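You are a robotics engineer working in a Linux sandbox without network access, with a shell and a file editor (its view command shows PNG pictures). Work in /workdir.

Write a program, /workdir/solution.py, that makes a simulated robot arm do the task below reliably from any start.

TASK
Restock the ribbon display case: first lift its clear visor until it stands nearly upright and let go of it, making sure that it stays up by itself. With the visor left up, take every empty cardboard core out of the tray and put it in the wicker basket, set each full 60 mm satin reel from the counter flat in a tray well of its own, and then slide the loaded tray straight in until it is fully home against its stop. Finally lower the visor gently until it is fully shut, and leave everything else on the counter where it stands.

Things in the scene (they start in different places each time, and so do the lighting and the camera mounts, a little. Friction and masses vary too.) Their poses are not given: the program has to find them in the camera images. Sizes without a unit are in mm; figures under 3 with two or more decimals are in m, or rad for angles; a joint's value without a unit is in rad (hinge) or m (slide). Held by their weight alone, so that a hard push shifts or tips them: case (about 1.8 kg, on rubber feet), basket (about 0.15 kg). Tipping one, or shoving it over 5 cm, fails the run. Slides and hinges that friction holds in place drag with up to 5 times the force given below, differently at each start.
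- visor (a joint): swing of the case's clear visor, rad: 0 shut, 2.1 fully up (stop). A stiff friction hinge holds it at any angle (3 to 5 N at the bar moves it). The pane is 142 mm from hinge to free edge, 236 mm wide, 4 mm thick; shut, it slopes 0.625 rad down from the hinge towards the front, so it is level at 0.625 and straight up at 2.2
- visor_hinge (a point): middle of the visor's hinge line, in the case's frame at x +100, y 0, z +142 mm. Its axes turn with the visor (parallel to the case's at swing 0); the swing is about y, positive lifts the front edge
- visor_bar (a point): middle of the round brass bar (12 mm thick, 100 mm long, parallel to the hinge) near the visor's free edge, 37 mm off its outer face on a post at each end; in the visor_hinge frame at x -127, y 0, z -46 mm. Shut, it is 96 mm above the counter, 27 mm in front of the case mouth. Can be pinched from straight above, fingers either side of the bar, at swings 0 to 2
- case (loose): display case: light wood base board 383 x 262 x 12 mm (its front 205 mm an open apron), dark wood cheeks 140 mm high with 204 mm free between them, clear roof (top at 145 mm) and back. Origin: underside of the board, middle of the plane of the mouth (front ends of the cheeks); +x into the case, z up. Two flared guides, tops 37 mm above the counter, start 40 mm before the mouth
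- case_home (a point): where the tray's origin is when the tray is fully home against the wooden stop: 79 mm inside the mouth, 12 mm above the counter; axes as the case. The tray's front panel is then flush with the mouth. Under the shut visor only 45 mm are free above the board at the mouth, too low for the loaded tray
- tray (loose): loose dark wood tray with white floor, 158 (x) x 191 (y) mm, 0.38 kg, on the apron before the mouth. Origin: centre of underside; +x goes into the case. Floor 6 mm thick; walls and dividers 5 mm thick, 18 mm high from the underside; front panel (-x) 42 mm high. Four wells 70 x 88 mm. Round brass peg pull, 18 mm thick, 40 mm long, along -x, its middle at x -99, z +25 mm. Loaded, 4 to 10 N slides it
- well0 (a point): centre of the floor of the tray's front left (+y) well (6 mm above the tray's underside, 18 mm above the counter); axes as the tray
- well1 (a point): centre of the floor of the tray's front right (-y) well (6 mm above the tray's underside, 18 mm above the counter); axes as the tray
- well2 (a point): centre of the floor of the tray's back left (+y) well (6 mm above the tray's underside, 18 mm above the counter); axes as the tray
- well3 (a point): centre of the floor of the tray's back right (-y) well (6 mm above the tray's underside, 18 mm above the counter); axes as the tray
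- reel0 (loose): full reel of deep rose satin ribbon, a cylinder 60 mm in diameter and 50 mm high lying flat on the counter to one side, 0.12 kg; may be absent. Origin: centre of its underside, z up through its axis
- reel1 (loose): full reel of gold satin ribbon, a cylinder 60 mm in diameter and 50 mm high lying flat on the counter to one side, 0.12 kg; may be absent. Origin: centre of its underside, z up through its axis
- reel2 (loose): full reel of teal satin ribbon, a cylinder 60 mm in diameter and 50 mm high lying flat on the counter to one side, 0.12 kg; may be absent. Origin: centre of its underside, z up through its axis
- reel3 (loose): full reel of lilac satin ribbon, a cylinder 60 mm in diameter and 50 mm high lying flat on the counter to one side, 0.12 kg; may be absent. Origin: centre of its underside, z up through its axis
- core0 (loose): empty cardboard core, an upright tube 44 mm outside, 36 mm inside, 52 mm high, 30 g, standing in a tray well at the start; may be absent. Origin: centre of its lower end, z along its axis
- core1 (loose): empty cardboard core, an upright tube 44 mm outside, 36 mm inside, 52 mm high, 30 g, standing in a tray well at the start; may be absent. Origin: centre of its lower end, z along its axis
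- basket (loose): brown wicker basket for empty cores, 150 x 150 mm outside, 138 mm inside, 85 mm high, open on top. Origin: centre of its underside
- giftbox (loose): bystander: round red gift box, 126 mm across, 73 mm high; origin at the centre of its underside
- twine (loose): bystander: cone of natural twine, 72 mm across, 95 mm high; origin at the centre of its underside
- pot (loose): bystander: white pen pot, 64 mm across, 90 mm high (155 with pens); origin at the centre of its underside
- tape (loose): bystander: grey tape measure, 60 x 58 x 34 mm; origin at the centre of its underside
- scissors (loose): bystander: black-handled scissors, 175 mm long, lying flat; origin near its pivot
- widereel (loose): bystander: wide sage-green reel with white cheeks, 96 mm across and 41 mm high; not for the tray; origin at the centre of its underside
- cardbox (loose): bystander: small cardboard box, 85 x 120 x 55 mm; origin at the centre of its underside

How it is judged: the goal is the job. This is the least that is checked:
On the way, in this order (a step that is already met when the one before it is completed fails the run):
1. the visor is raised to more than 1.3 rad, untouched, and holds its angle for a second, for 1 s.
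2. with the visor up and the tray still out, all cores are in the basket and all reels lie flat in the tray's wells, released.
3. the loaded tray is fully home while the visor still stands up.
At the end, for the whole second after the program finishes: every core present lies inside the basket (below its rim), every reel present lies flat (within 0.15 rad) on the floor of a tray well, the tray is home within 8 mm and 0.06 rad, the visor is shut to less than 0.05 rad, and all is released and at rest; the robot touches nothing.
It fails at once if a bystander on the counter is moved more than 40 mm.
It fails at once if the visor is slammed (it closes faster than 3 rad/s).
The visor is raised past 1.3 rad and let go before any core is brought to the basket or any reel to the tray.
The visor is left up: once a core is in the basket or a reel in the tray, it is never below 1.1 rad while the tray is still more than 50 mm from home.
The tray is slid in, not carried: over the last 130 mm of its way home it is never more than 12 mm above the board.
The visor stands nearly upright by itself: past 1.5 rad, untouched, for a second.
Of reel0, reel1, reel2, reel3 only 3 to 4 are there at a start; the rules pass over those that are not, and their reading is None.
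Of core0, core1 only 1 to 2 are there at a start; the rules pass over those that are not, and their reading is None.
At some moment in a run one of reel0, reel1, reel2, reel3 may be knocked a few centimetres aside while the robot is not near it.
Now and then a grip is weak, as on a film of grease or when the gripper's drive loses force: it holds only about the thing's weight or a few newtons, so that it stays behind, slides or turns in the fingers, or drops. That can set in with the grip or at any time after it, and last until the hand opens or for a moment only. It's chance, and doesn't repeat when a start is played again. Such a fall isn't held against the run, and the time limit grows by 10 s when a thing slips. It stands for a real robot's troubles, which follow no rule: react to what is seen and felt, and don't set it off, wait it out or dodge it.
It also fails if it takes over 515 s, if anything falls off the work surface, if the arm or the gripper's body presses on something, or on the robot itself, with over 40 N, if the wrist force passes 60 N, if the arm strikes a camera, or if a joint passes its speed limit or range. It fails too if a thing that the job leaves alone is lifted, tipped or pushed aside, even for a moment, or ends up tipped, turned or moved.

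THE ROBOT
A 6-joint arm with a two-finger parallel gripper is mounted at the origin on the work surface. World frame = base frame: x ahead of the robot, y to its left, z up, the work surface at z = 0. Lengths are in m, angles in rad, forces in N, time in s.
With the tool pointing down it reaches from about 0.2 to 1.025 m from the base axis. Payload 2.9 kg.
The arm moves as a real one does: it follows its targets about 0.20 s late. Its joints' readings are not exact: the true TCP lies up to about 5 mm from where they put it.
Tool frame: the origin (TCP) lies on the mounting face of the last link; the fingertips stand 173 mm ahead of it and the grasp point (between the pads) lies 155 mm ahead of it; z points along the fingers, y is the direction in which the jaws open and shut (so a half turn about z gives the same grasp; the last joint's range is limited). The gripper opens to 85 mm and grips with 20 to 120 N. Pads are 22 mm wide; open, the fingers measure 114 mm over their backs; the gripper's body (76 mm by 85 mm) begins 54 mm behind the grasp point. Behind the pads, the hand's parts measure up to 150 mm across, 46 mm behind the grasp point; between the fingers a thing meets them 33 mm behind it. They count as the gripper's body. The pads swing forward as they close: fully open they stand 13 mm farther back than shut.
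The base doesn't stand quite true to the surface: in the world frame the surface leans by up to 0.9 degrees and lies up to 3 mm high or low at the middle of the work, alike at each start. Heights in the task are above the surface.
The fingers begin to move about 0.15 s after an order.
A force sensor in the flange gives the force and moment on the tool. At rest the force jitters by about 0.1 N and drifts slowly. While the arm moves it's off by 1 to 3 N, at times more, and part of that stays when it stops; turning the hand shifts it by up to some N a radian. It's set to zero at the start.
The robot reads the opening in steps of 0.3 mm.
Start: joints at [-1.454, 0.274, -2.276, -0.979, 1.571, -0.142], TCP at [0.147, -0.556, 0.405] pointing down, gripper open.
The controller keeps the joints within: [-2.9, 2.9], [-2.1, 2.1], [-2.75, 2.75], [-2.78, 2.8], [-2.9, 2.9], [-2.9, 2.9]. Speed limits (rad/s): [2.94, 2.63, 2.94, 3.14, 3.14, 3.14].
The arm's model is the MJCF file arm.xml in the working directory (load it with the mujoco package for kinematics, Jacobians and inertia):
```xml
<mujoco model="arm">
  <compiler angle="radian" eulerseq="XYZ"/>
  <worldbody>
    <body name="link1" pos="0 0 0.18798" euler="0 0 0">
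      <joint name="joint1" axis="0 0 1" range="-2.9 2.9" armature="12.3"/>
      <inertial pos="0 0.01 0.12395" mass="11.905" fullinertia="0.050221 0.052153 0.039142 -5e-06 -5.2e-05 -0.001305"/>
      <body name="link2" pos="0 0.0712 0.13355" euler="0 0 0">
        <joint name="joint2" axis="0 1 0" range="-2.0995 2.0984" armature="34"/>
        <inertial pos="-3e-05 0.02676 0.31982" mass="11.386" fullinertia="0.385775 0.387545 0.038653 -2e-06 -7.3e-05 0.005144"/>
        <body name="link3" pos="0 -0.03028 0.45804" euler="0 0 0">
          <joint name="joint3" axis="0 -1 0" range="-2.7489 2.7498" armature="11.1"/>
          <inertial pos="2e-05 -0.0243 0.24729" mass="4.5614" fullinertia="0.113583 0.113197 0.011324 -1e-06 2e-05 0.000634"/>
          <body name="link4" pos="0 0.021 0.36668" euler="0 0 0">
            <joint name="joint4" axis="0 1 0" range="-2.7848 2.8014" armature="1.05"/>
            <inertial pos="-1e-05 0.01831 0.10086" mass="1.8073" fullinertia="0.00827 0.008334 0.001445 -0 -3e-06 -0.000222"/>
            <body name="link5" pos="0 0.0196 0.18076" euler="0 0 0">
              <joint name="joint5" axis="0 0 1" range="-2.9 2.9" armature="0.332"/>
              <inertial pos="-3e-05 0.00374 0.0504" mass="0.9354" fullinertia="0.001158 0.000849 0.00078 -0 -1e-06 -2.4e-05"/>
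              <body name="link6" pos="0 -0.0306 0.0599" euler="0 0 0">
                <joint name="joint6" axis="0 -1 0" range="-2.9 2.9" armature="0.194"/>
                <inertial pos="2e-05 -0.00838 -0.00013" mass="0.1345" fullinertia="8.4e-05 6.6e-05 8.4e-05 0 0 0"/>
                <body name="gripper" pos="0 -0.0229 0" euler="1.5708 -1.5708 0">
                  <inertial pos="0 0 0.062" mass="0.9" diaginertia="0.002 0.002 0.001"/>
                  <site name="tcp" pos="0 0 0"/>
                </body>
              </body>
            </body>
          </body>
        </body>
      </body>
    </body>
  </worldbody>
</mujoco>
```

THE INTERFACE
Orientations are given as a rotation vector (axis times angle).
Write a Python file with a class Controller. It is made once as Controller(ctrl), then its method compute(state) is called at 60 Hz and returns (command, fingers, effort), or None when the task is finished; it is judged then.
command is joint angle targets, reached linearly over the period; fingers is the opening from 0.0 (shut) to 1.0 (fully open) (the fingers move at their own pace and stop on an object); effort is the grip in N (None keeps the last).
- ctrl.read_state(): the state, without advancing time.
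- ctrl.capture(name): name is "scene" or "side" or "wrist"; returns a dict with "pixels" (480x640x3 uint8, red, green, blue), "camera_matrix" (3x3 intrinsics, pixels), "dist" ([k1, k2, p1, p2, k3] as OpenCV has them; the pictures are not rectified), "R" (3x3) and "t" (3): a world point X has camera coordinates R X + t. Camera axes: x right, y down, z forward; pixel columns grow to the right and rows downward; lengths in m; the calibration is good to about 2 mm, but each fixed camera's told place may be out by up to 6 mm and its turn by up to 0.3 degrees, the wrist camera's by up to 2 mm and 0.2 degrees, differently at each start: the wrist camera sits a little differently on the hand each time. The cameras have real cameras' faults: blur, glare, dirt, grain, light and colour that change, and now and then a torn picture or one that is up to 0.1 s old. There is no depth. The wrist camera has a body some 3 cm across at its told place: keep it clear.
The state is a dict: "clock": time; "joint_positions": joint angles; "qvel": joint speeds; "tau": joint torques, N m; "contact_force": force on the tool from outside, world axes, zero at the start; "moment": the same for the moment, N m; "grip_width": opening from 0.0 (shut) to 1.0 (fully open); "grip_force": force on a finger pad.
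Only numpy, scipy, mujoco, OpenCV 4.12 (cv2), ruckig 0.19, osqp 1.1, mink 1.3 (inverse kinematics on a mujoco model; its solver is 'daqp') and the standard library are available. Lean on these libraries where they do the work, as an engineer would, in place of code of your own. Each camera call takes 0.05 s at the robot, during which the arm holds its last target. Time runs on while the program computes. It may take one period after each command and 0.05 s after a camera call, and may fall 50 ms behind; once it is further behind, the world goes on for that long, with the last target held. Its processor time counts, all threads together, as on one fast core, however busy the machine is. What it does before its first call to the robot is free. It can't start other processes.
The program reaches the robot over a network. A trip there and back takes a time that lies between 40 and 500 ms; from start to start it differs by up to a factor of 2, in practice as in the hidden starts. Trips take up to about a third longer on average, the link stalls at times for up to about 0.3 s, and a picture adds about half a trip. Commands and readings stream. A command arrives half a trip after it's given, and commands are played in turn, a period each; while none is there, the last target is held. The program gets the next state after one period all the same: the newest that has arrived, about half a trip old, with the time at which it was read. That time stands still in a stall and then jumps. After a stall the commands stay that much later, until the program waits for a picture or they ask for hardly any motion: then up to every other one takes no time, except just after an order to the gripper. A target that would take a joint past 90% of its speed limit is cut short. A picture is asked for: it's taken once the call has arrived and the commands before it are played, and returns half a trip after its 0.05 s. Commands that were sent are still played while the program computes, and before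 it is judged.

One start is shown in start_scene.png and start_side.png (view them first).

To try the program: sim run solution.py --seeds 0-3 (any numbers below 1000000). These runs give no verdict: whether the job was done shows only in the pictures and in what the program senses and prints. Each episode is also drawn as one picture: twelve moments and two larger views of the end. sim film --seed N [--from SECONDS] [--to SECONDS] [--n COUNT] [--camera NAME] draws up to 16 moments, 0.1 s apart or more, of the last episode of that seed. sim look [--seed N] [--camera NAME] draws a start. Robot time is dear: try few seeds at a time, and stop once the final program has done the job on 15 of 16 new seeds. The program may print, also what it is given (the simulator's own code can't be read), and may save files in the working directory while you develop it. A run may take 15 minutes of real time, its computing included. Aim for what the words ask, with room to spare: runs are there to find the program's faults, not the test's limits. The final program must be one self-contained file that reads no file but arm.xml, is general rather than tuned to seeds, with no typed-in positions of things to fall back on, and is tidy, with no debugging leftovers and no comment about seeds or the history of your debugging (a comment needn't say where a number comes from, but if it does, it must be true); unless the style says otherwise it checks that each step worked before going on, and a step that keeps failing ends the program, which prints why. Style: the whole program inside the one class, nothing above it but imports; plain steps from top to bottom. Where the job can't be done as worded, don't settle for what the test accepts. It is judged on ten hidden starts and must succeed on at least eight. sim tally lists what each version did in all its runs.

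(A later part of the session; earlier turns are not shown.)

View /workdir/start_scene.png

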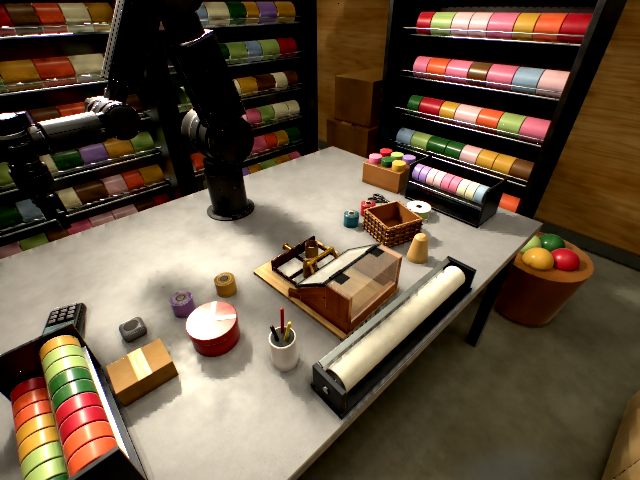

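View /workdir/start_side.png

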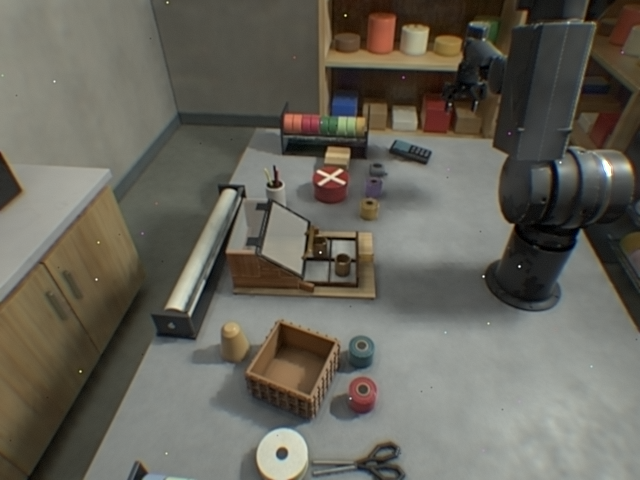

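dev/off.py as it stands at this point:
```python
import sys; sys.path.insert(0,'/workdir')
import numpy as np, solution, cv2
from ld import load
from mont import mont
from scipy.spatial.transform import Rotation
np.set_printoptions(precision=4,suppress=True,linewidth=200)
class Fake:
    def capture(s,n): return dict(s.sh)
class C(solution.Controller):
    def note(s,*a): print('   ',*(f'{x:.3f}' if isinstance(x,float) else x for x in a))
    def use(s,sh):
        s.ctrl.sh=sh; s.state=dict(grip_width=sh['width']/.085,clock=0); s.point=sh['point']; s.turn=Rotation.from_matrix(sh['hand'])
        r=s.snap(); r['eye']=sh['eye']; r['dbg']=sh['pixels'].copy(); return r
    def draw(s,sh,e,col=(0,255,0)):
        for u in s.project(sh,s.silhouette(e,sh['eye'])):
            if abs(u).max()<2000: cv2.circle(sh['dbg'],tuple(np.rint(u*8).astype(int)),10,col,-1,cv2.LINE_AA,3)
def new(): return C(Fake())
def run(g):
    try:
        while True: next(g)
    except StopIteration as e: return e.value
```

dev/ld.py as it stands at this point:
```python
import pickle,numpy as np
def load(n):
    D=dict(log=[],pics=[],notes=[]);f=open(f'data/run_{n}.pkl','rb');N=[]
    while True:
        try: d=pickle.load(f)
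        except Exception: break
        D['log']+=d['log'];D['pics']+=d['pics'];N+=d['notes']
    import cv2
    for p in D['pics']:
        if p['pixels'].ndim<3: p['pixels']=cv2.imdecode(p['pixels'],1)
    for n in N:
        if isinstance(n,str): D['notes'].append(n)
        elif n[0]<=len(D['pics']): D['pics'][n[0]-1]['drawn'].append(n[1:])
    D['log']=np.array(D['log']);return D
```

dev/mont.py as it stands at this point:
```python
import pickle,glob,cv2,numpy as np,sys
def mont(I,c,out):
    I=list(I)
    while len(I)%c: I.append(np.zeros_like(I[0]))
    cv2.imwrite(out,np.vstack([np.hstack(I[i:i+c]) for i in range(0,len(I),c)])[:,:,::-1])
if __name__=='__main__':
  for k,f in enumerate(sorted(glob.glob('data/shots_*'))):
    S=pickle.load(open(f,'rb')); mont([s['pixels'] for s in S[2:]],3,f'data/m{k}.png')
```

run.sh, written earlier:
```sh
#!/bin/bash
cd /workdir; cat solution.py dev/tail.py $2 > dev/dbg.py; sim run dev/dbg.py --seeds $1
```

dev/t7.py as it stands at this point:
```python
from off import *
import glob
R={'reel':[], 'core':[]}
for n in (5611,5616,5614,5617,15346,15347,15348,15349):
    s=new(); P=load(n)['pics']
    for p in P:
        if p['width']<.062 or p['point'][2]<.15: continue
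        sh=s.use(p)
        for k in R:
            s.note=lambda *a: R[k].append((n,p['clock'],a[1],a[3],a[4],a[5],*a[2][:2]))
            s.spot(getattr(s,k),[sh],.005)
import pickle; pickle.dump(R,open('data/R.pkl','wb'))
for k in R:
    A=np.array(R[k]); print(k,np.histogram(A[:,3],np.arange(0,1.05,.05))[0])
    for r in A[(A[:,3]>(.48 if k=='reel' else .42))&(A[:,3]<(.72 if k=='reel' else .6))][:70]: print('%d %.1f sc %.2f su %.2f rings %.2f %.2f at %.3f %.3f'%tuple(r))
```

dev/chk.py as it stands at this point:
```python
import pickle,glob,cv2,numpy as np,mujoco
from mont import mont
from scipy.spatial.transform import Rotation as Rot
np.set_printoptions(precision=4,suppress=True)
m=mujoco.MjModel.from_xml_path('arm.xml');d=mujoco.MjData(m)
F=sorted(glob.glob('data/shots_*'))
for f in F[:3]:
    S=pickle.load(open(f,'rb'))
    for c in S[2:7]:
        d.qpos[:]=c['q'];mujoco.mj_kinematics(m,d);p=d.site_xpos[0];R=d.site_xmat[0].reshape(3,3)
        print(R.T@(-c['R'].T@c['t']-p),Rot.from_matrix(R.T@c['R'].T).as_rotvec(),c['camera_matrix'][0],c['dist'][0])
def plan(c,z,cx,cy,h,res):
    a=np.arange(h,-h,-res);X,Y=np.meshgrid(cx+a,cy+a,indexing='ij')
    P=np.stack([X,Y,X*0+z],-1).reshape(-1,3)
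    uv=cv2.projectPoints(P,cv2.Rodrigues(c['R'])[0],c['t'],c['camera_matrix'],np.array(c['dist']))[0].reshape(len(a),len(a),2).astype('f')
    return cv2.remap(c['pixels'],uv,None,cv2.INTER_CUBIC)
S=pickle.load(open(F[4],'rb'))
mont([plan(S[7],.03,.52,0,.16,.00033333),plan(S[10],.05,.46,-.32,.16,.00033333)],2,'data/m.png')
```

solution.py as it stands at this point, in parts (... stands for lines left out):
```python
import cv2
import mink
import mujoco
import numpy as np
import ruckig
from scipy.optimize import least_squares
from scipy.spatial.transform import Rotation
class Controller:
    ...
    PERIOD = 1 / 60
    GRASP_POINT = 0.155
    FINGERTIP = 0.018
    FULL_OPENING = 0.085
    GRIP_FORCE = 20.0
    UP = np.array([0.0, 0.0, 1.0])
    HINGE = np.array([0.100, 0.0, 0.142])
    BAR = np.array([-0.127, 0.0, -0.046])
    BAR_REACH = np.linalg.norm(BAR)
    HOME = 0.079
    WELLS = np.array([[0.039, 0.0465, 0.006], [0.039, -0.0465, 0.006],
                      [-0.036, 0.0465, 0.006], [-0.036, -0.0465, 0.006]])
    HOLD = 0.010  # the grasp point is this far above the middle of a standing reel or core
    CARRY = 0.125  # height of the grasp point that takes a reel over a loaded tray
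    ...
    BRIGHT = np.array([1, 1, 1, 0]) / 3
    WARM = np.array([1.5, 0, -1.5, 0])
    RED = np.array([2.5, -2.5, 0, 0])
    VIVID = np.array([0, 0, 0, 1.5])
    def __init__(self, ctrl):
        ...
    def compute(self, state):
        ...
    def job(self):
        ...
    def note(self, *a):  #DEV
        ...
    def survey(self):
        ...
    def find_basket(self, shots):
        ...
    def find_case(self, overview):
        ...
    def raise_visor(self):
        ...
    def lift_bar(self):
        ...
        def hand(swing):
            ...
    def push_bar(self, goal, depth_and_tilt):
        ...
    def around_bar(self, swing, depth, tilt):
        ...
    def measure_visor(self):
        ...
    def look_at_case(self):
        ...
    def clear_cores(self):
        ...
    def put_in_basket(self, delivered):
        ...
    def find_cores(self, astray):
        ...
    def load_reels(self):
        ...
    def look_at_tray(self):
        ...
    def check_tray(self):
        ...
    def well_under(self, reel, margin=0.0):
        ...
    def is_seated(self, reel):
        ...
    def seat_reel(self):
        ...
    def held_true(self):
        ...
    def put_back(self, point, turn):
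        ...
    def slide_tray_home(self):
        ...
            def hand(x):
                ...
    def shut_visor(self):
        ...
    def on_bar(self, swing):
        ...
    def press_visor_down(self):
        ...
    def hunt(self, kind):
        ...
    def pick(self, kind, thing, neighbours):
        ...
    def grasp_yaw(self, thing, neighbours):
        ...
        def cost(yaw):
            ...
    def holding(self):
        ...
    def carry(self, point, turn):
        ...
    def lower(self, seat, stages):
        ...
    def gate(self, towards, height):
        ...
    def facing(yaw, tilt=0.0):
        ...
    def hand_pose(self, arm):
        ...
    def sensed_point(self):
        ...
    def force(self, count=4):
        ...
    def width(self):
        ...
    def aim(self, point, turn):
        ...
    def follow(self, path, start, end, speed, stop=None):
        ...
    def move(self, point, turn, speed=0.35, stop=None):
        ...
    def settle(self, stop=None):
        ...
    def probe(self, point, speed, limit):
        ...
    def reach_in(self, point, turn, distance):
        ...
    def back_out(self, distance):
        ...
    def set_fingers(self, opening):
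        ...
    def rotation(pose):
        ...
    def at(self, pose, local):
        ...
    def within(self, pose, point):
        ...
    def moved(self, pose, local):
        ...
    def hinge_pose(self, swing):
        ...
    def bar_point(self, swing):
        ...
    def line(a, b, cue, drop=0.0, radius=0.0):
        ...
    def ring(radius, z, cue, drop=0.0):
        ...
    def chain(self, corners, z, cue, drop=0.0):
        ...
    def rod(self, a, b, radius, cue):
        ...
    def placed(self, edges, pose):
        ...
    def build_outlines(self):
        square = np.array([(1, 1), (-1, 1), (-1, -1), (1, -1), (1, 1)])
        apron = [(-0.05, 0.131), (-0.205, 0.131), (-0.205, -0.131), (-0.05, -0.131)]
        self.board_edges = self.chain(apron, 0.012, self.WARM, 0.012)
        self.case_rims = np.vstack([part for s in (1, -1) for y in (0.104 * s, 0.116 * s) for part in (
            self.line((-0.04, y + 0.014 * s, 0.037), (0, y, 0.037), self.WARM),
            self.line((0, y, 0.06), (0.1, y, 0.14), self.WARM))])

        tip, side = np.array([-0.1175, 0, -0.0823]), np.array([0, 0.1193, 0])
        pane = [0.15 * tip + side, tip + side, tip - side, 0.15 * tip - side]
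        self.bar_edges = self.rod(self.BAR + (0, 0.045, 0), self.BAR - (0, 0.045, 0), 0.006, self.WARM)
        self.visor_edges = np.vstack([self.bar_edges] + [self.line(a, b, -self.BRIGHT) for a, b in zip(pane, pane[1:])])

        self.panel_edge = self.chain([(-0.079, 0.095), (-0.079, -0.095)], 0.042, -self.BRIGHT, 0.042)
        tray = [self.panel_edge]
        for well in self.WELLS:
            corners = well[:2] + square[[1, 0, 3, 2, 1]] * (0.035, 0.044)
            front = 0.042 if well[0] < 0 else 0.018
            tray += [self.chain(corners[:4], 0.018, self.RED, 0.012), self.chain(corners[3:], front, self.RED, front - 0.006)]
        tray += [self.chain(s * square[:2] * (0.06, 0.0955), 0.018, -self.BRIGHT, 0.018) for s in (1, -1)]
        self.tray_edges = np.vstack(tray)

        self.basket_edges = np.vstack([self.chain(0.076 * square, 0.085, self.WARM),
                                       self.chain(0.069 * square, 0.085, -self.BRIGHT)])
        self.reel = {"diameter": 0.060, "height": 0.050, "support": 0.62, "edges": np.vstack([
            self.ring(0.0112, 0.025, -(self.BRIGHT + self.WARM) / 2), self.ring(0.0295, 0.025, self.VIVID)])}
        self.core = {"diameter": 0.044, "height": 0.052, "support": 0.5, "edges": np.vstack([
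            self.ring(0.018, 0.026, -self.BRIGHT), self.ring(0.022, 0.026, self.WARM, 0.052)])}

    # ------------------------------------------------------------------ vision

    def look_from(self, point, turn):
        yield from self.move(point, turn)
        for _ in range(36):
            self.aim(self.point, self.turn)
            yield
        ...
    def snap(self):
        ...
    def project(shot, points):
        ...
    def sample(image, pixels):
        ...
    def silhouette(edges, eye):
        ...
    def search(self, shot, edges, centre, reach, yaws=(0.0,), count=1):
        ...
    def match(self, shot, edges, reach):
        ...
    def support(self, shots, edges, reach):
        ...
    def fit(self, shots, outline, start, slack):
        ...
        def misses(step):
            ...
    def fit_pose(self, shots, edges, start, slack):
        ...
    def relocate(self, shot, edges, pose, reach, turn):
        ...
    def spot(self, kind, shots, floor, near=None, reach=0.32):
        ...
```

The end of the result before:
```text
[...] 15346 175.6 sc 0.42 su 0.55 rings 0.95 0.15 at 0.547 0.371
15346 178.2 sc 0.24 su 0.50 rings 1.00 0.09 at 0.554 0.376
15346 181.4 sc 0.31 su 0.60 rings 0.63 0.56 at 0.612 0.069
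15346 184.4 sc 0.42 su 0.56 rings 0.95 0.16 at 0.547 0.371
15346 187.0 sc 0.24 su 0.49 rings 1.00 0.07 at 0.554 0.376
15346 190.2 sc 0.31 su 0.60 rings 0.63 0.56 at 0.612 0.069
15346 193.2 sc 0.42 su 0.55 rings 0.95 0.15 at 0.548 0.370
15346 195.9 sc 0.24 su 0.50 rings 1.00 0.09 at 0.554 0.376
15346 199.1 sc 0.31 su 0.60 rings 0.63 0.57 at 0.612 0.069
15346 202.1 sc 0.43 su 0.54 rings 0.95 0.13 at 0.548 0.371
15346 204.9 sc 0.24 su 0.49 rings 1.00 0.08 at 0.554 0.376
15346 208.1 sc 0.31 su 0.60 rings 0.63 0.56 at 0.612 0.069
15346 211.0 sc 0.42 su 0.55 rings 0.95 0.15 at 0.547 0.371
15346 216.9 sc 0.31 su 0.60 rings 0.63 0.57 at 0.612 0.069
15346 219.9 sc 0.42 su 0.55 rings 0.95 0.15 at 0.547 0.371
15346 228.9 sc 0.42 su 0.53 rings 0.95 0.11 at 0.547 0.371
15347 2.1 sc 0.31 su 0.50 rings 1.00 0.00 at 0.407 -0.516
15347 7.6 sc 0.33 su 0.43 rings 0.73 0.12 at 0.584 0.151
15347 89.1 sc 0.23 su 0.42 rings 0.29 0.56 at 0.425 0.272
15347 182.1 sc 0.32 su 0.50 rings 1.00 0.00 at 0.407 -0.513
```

```bash
cd /workdir; cat > dev/t7.py <<'E'
from off import *
R={'reel':[], 'core':[]}
for n in (5611,5616,5614,5617,15346,15347,15348,15349):
    s=new(); P=load(n)['pics']
    for p in P:
        if p['width']<.062 or p['point'][2]<.15 or p['clock']>(200 if n<6000 or n==15347 else 170): continue
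        sh=s.use(p)
        for k in R:
            def note(*a):
                if a[3]<.42: return
                kind=getattr(s,k)
                pts=s.placed(s.ring(.026 if k=='reel' else .020,kind['height']/2,s.VIVID),a[2])[:,:3]
                uv=s.project(sh,pts); ok=s.sample(sh['clear'],uv[None])[0]>0
                c=s.sample(sh['cues'],uv[None])[0][ok]
                if len(c)<5: return
                ch=-np.diff(c[:,:3]); med=np.median(ch,0); ev=(np.linalg.norm(ch-med,axis=1)<.04+.25*np.linalg.norm(med)).sum()/32
                u=s.project(sh,a[2][:3]+[0,0,.025]); w=np.ptp(uv[:,0])*1.6
                crop=cv2.resize(cv2.getRectSubPix(sh['pixels'],(int(w),int(w)),tuple(u)),(96,96))
                R[k].append((a[1],a[3],min(a[4:6]),ev,*med,crop))
            s.note=note
            s.spot(getattr(s,k),[sh],.005)
import pickle; pickle.dump(R,open('data/R.pkl','wb'))
E
cat > dev/t8.py <<'E'
from off import *
import pickle; R=pickle.load(open('data/R.pkl','rb'))
for k in R:
    L=sorted([r for r in R[k] if r[2]>.3 and r[1]<.85],key=lambda r:-r[3]); I=[]
    print(k,len(L),'strong ev',np.percentile([r[3] for r in R[k] if r[1]>=.85],[0,5,20,50]))
    for r in L[:200]:
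        im=r[-1].copy()
        for j,t in enumerate((f'{r[1]:.2f} {r[3]:.2f}',f'{r[4]:.2f} {r[5]:.2f}')): cv2.putText(im,t,(0,11+j*82),0,.45,(0,255,0),1)
        I.append(im)
    mont(I,20,f'data/{k}.png')
cv2.imwrite('data/m.png',np.vstack([cv2.imread(f'data/{k}.png') for k in R]))
E
python dev/t7.py; python dev/t8.py
```

View /workdir/data/m.png

```text
reel 73 strong ev [0.7188 0.9688 1.     1.    ]
core 83 strong ev [0.8125 0.9219 1.     1.    ]
```

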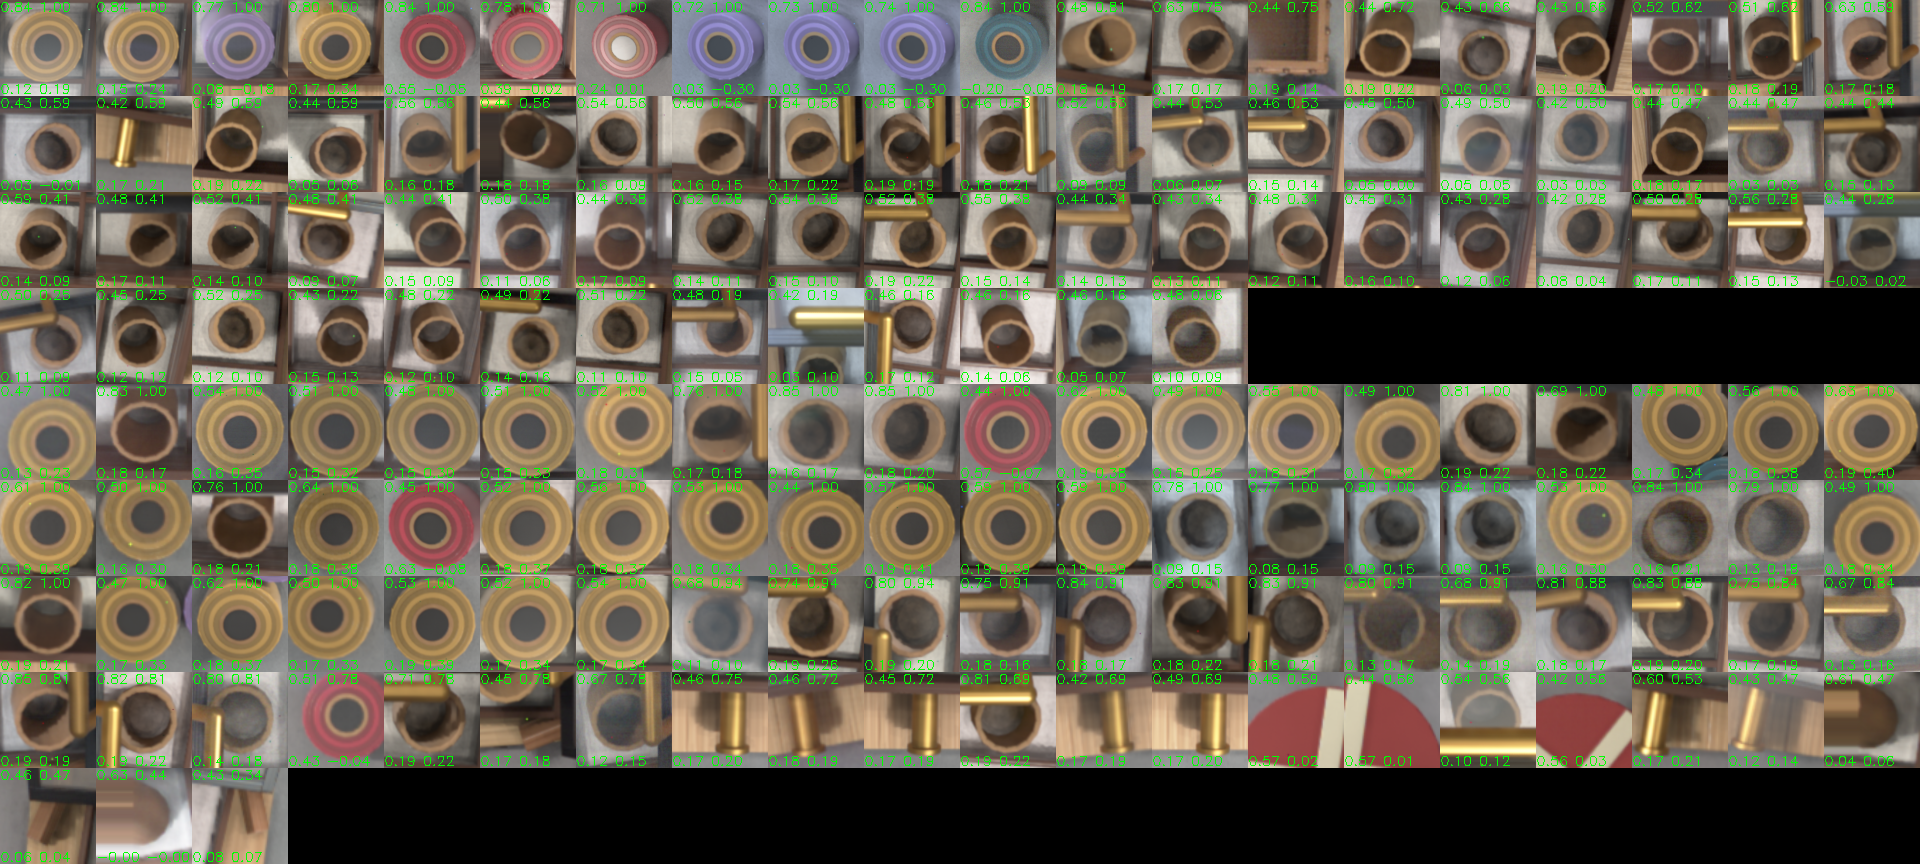

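```bash
cd /workdir; python - <<'E'
s=open('solution.py').read()
i=s.index('    def spot(')
s=s[:i]+'''    def evenness(self, shot, points):
        """Share of the points that show one and the same colour."""
        pixels = self.project(shot, points)[None]
        tints = np.diff(self.sample(shot["cues"], pixels)[0, :, :3])
        usual = np.median(tints, axis=0)
        alike = np.linalg.norm(tints - usual, axis=1) < 0.04 + 0.25 * np.linalg.norm(usual)
        return np.mean(alike * self.sample(shot["clear"], pixels)[0])

    def spot(self, kind, shots, floor, near=None, reach=0.32):
        """Poses of the reels or cores that stand at about the height `floor`."""
        things = []
        for shot in shots:
            centre = np.r_[(shot["eye"] if near is None else near)[:2], floor + kind["height"] / 2]
            reels = self.spot(self.reel, [shot], floor, near, reach) if kind is self.core else []
            for score, guess in self.search(shot, kind["edges"], centre, reach, count=7):
                if score < 0.22:
                    break
                pose, _ = self.fit_pose([shot], kind["edges"], guess, [0.01, 0.01, 0, 0, 0, 0])
                rings = [self.support([shot], ring, 2.5) for ring in np.split(self.placed(kind["edges"], pose), 2)]
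                belief = np.mean(rings) * self.evenness(shot, self.at(pose, kind["face"]))
                self.note("  spot", score, pose, belief, *rings)  #DEV
                apart = all(np.linalg.norm(pose[:2] - other[:2]) > 0.035 for other in things + reels)
                if belief > kind["belief"] and min(rings) > 0.3 and apart:
                    things.append(pose)
        return things
'''
i=s.index('        self.reel = {'); j=s.index('    # ------------------------------------------------------------------ vision')
s=s[:i]+'''        self.reel = {"diameter": 0.060, "height": 0.050, "belief": 0.55, "face": self.ring(0.026, 0.025, self.VIVID)[:, :3],
                     "edges": np.vstack([self.ring(0.0112, 0.025, -(self.BRIGHT + self.WARM) / 2),
                                         self.ring(0.0295, 0.025, self.VIVID)])}
        self.core = {"diameter": 0.044, "height": 0.052, "belief": 0.45, "face": self.ring(0.020, 0.026, self.VIVID)[:, :3],
                     "edges": np.vstack([self.ring(0.018, 0.026, -self.BRIGHT), self.ring(0.022, 0.026, self.WARM, 0.052)])}

'''+s[j:]
open('solution.py','w').write(s)
E
cat > dev/x3.py <<'E'
    def job(s):
        s.arm.update(np.array(s.state["joint_positions"]))
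        s.point, s.turn = s.hand_pose(s.arm)
        yield from s.survey(); yield from s.raise_visor()
        rng=np.random.default_rng(int(abs(s.case[0])*1e5))
        def drop(goal,turn):
            goal=np.r_[goal[:2],s.point[2]]; n=[int(rng.uniform(.3,1.)*np.linalg.norm(goal-s.point)/.18*60)]
            def st():
                n[0]-=1
                if n[0]==20: s.opening=s.width()+.003
                return n[0]<0
            yield from s.move(goal,turn,.18,st); yield from s.settle(); s.opening=.085
            p=s.point.copy()
            yield from s.move(np.r_[p[:2],.3],s.turn)
            yield from s.look_from(np.r_[p[:2]-(.04,0),.3],s.facing(0,.1)); s.note('DROPPED',p)
            yield from s.look_from(np.r_[p[:2]-(.04,0),.2],s.facing(0,.1))
        for k in range(2):
            cores=yield from s.find_cores(False)
            if cores and (yield from s.pick(s.core,cores[0],cores[1:])): yield from drop(s.gate(s.basket[:3],0),s.turn)
        for side in (1,-1):
            shot = yield from s.look_from([0.41, 0.33 * side, 0.36], s.facing(0.0, 0.2))
            reels=sorted([r for r in s.spot(s.reel,[shot],0.) if abs(r[1])>.22],key=lambda r:abs(r[1]))
            for r in reels:
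                if (yield from s.pick(s.reel,r,[x for x in reels if x is not r])): yield from drop(s.at(s.tray,s.WELLS[rng.integers(4)]),s.facing(s.tray[3]))
E
time dev/run.sh 8-11 dev/x3.py > /tmp/o; grep -vE "tray|grip|thing" /tmp/o
cat > dev/t9.py <<'E'
import sys,cv2,numpy as np
from ld import load; from mont import mont
I=[]
for n in sys.argv[1:]:
    D=load(n)
    for t in [float(x.split()[0]) for x in D['notes'] if 'DROPPED' in x]:
        p=min(D['pics'],key=lambda p:abs(p['clock']-t)); im=cv2.resize(p['pixels'],(480,360),interpolation=cv2.INTER_AREA); cv2.putText(im,f'{n} {t}',(5,20),0,.6,(255,255,0),2); I.append(im)
mont(I,4,'data/m.png')
E
python dev/t9.py $(grep -o 'run_[0-9]*' /tmp/o | cut -c5-)
```

View /workdir/data/m.png

```text
seed 8: ran (145.13 s, 2.67 s of it while the program computed)
  peaks (forces smoothed over 0.04 s; joint_speed as a share of its limit): {'wrist_N': 20.21, 'joint_speed': 0.65}
  printed:
    LOG data/run_32391.pkl
       7.5 basket [ 0.573  -0.3556  0.      0.0816  0.      0.    ] 0.830
      16.6 case [ 0.6202  0.0369 -0.0042  0.112   0.0156 -0.0032] 0.924 [-0.0006 -0.0005  0.    ]
      16.6 reel count 3
      33.6 stroke 0.010 [  2.5395   0.0707 -12.2231]
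      39.9 case moved [ 0.0009 -0.0012  0.      0.0027  0.      0.    ] 0.949
      39.9 visor 1.698 1.000
      48.9 stroke 0.018 [-7.659  -0.6252  8.4584]
      55.2 case moved [ 0.0044 -0.0003  0.     -0.0007  0.      0.    ] 0.959
      55.2 visor 1.966 1.000
      70.1 DROPPED [ 0.5183 -0.0729  0.125 ]
      86.3 DROPPED [ 0.5184 -0.0494  0.125 ]
     105.5 DROPPED [0.5072 0.0136 0.125 ]
     121.6 DROPPED [0.4471 0.2776 0.125 ]
     141.2 DROPPED [0.4995 0.0186 0.125 ]
seed 9: ran (142.2 s, 2.75 s of it while the program computed)
  peaks (forces smoothed over 0.04 s; joint_speed as a share of its limit): {'wrist_N': 20.1, 'joint_speed': 0.65}
  printed:
    LOG data/run_32394.pkl
       7.9 basket [0.5698 0.3511 0.     0.3331 0.     0.    ] 0.824
      18.1 case [ 0.6372  0.0106 -0.0038  0.1162  0.0129 -0.0026] 0.934 [0.0009 0.0008 0.    ]
      18.1 reel count 3
      36.4 stroke 0.010 [  2.3248   0.5195 -18.9396]
      43.1 case moved [-0.001  -0.0017  0.      0.0052  0.      0.    ] 0.948
      43.1 visor 1.722 0.353
      48.1 case moved [-0.0001  0.0001  0.     -0.0011  0.      0.    ] 0.948
      48.1 visor 1.705 0.546
      58.0 stroke 0.018 [-7.7689 -1.1054  9.7737]
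      64.8 case moved [ 0.0014 -0.0008  0.     -0.0015  0.      0.    ] 0.948
      64.8 visor 1.612 0.707
      76.1 case moved [-0.0001  0.0003  0.      0.0015  0.      0.    ] 0.948
      76.1 visor 1.929 0.704
      92.6 DROPPED [0.4986 0.1607 0.125 ]
      99.7 case moved [ 0.     -0.0001  0.     -0.0011  0.      0.    ] 0.957
     117.4 DROPPED [0.4863 0.1559 0.125 ]
     137.6 DROPPED [ 0.4751 -0.1575  0.125 ]
seed 10: ran (160.32 s, 2.68 s of it while the program computed)
  peaks (forces smoothed over 0.04 s; joint_speed as a share of its limit): {'wrist_N': 20.59, 'joint_speed': 0.64}
  printed:
    LOG data/run_32395.pkl
       7.9 basket [ 0.5586 -0.3459  0.      0.2072  0.      0.    ] 0.801
      18.0 case [ 0.6432 -0.017  -0.0055 -0.1153  0.0136 -0.0062] 0.899 [-0.0011 -0.0019  0.    ]
      18.0 reel count 3
      36.6 stroke 0.010 [-4.2873  0.6152 -5.1043]
      43.4 case moved [-0.0029 -0.0001  0.      0.0058  0.      0.    ] 0.947
      43.4 visor 1.725 1.000
      53.1 stroke 0.018 [-7.3462  1.1435  8.3644]
      59.9 case moved [-0.0003 -0.0001  0.     -0.0002  0.      0.    ] 0.947
      59.9 visor 2.001 1.000
      77.6 DROPPED [ 0.5637 -0.1054  0.125 ]
      96.6 DROPPED [ 0.5098 -0.1029  0.125 ]
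     117.0 DROPPED [0.488  0.1188 0.125 ]
     137.4 DROPPED [ 0.4921 -0.0871  0.125 ]
     155.7 DROPPED [ 0.566  -0.0798  0.125 ]
seed 11: ran (167.41 s, 2.62 s of it while the program computed)
  peaks (forces smoothed over 0.04 s; joint_speed as a share of its limit): {'wrist_N': 22.82, 'joint_speed': 0.64}
  printed:
    LOG data/run_32397.pkl
       7.7 basket [ 0.5784 -0.3601  0.      0.0201  0.      0.    ] 0.910
      17.4 case [ 0.6133  0.0029 -0.0049 -0.16    0.0141 -0.005 ] 0.914 [-0.0017  0.0011  0.    ]
      17.4 reel count 4
      35.8 stroke 0.010 [1.6979 4.9017 4.462 ]
      42.4 case moved [-0.0105  0.0015  0.     -0.003   0.      0.    ] 0.957
      42.4 visor 1.785 1.000
      50.7 stroke 0.018 [-3.278   2.2025  2.8447]
      57.3 case moved [-0.0001  0.0003  0.      0.0001  0.      0.    ] 0.958
      57.3 visor 1.995 1.000
      73.1 DROPPED [ 0.513  -0.0793  0.125 ]
      90.9 DROPPED [ 0.4924 -0.1111  0.125 ]
     110.4 DROPPED [0.4856 0.1158 0.125 ]
     127.9 DROPPED [0.5107 0.0913 0.125 ]
     147.2 DROPPED [ 0.4505 -0.145   0.125 ]
     163.1 DROPPED [ 0.4997 -0.2516  0.125 ]
seed 8 drawn, picture: /workdir/pics/film_56_8.png
seed 9 drawn, picture: /workdir/pics/film_56_9.png
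seed 10 drawn, picture: /workdir/pics/film_56_10.png
seed 11 drawn, picture: /workdir/pics/film_56_11.png
4 run

real	5m35.116s
user	0m0.040s
sys	0m0.026s
```

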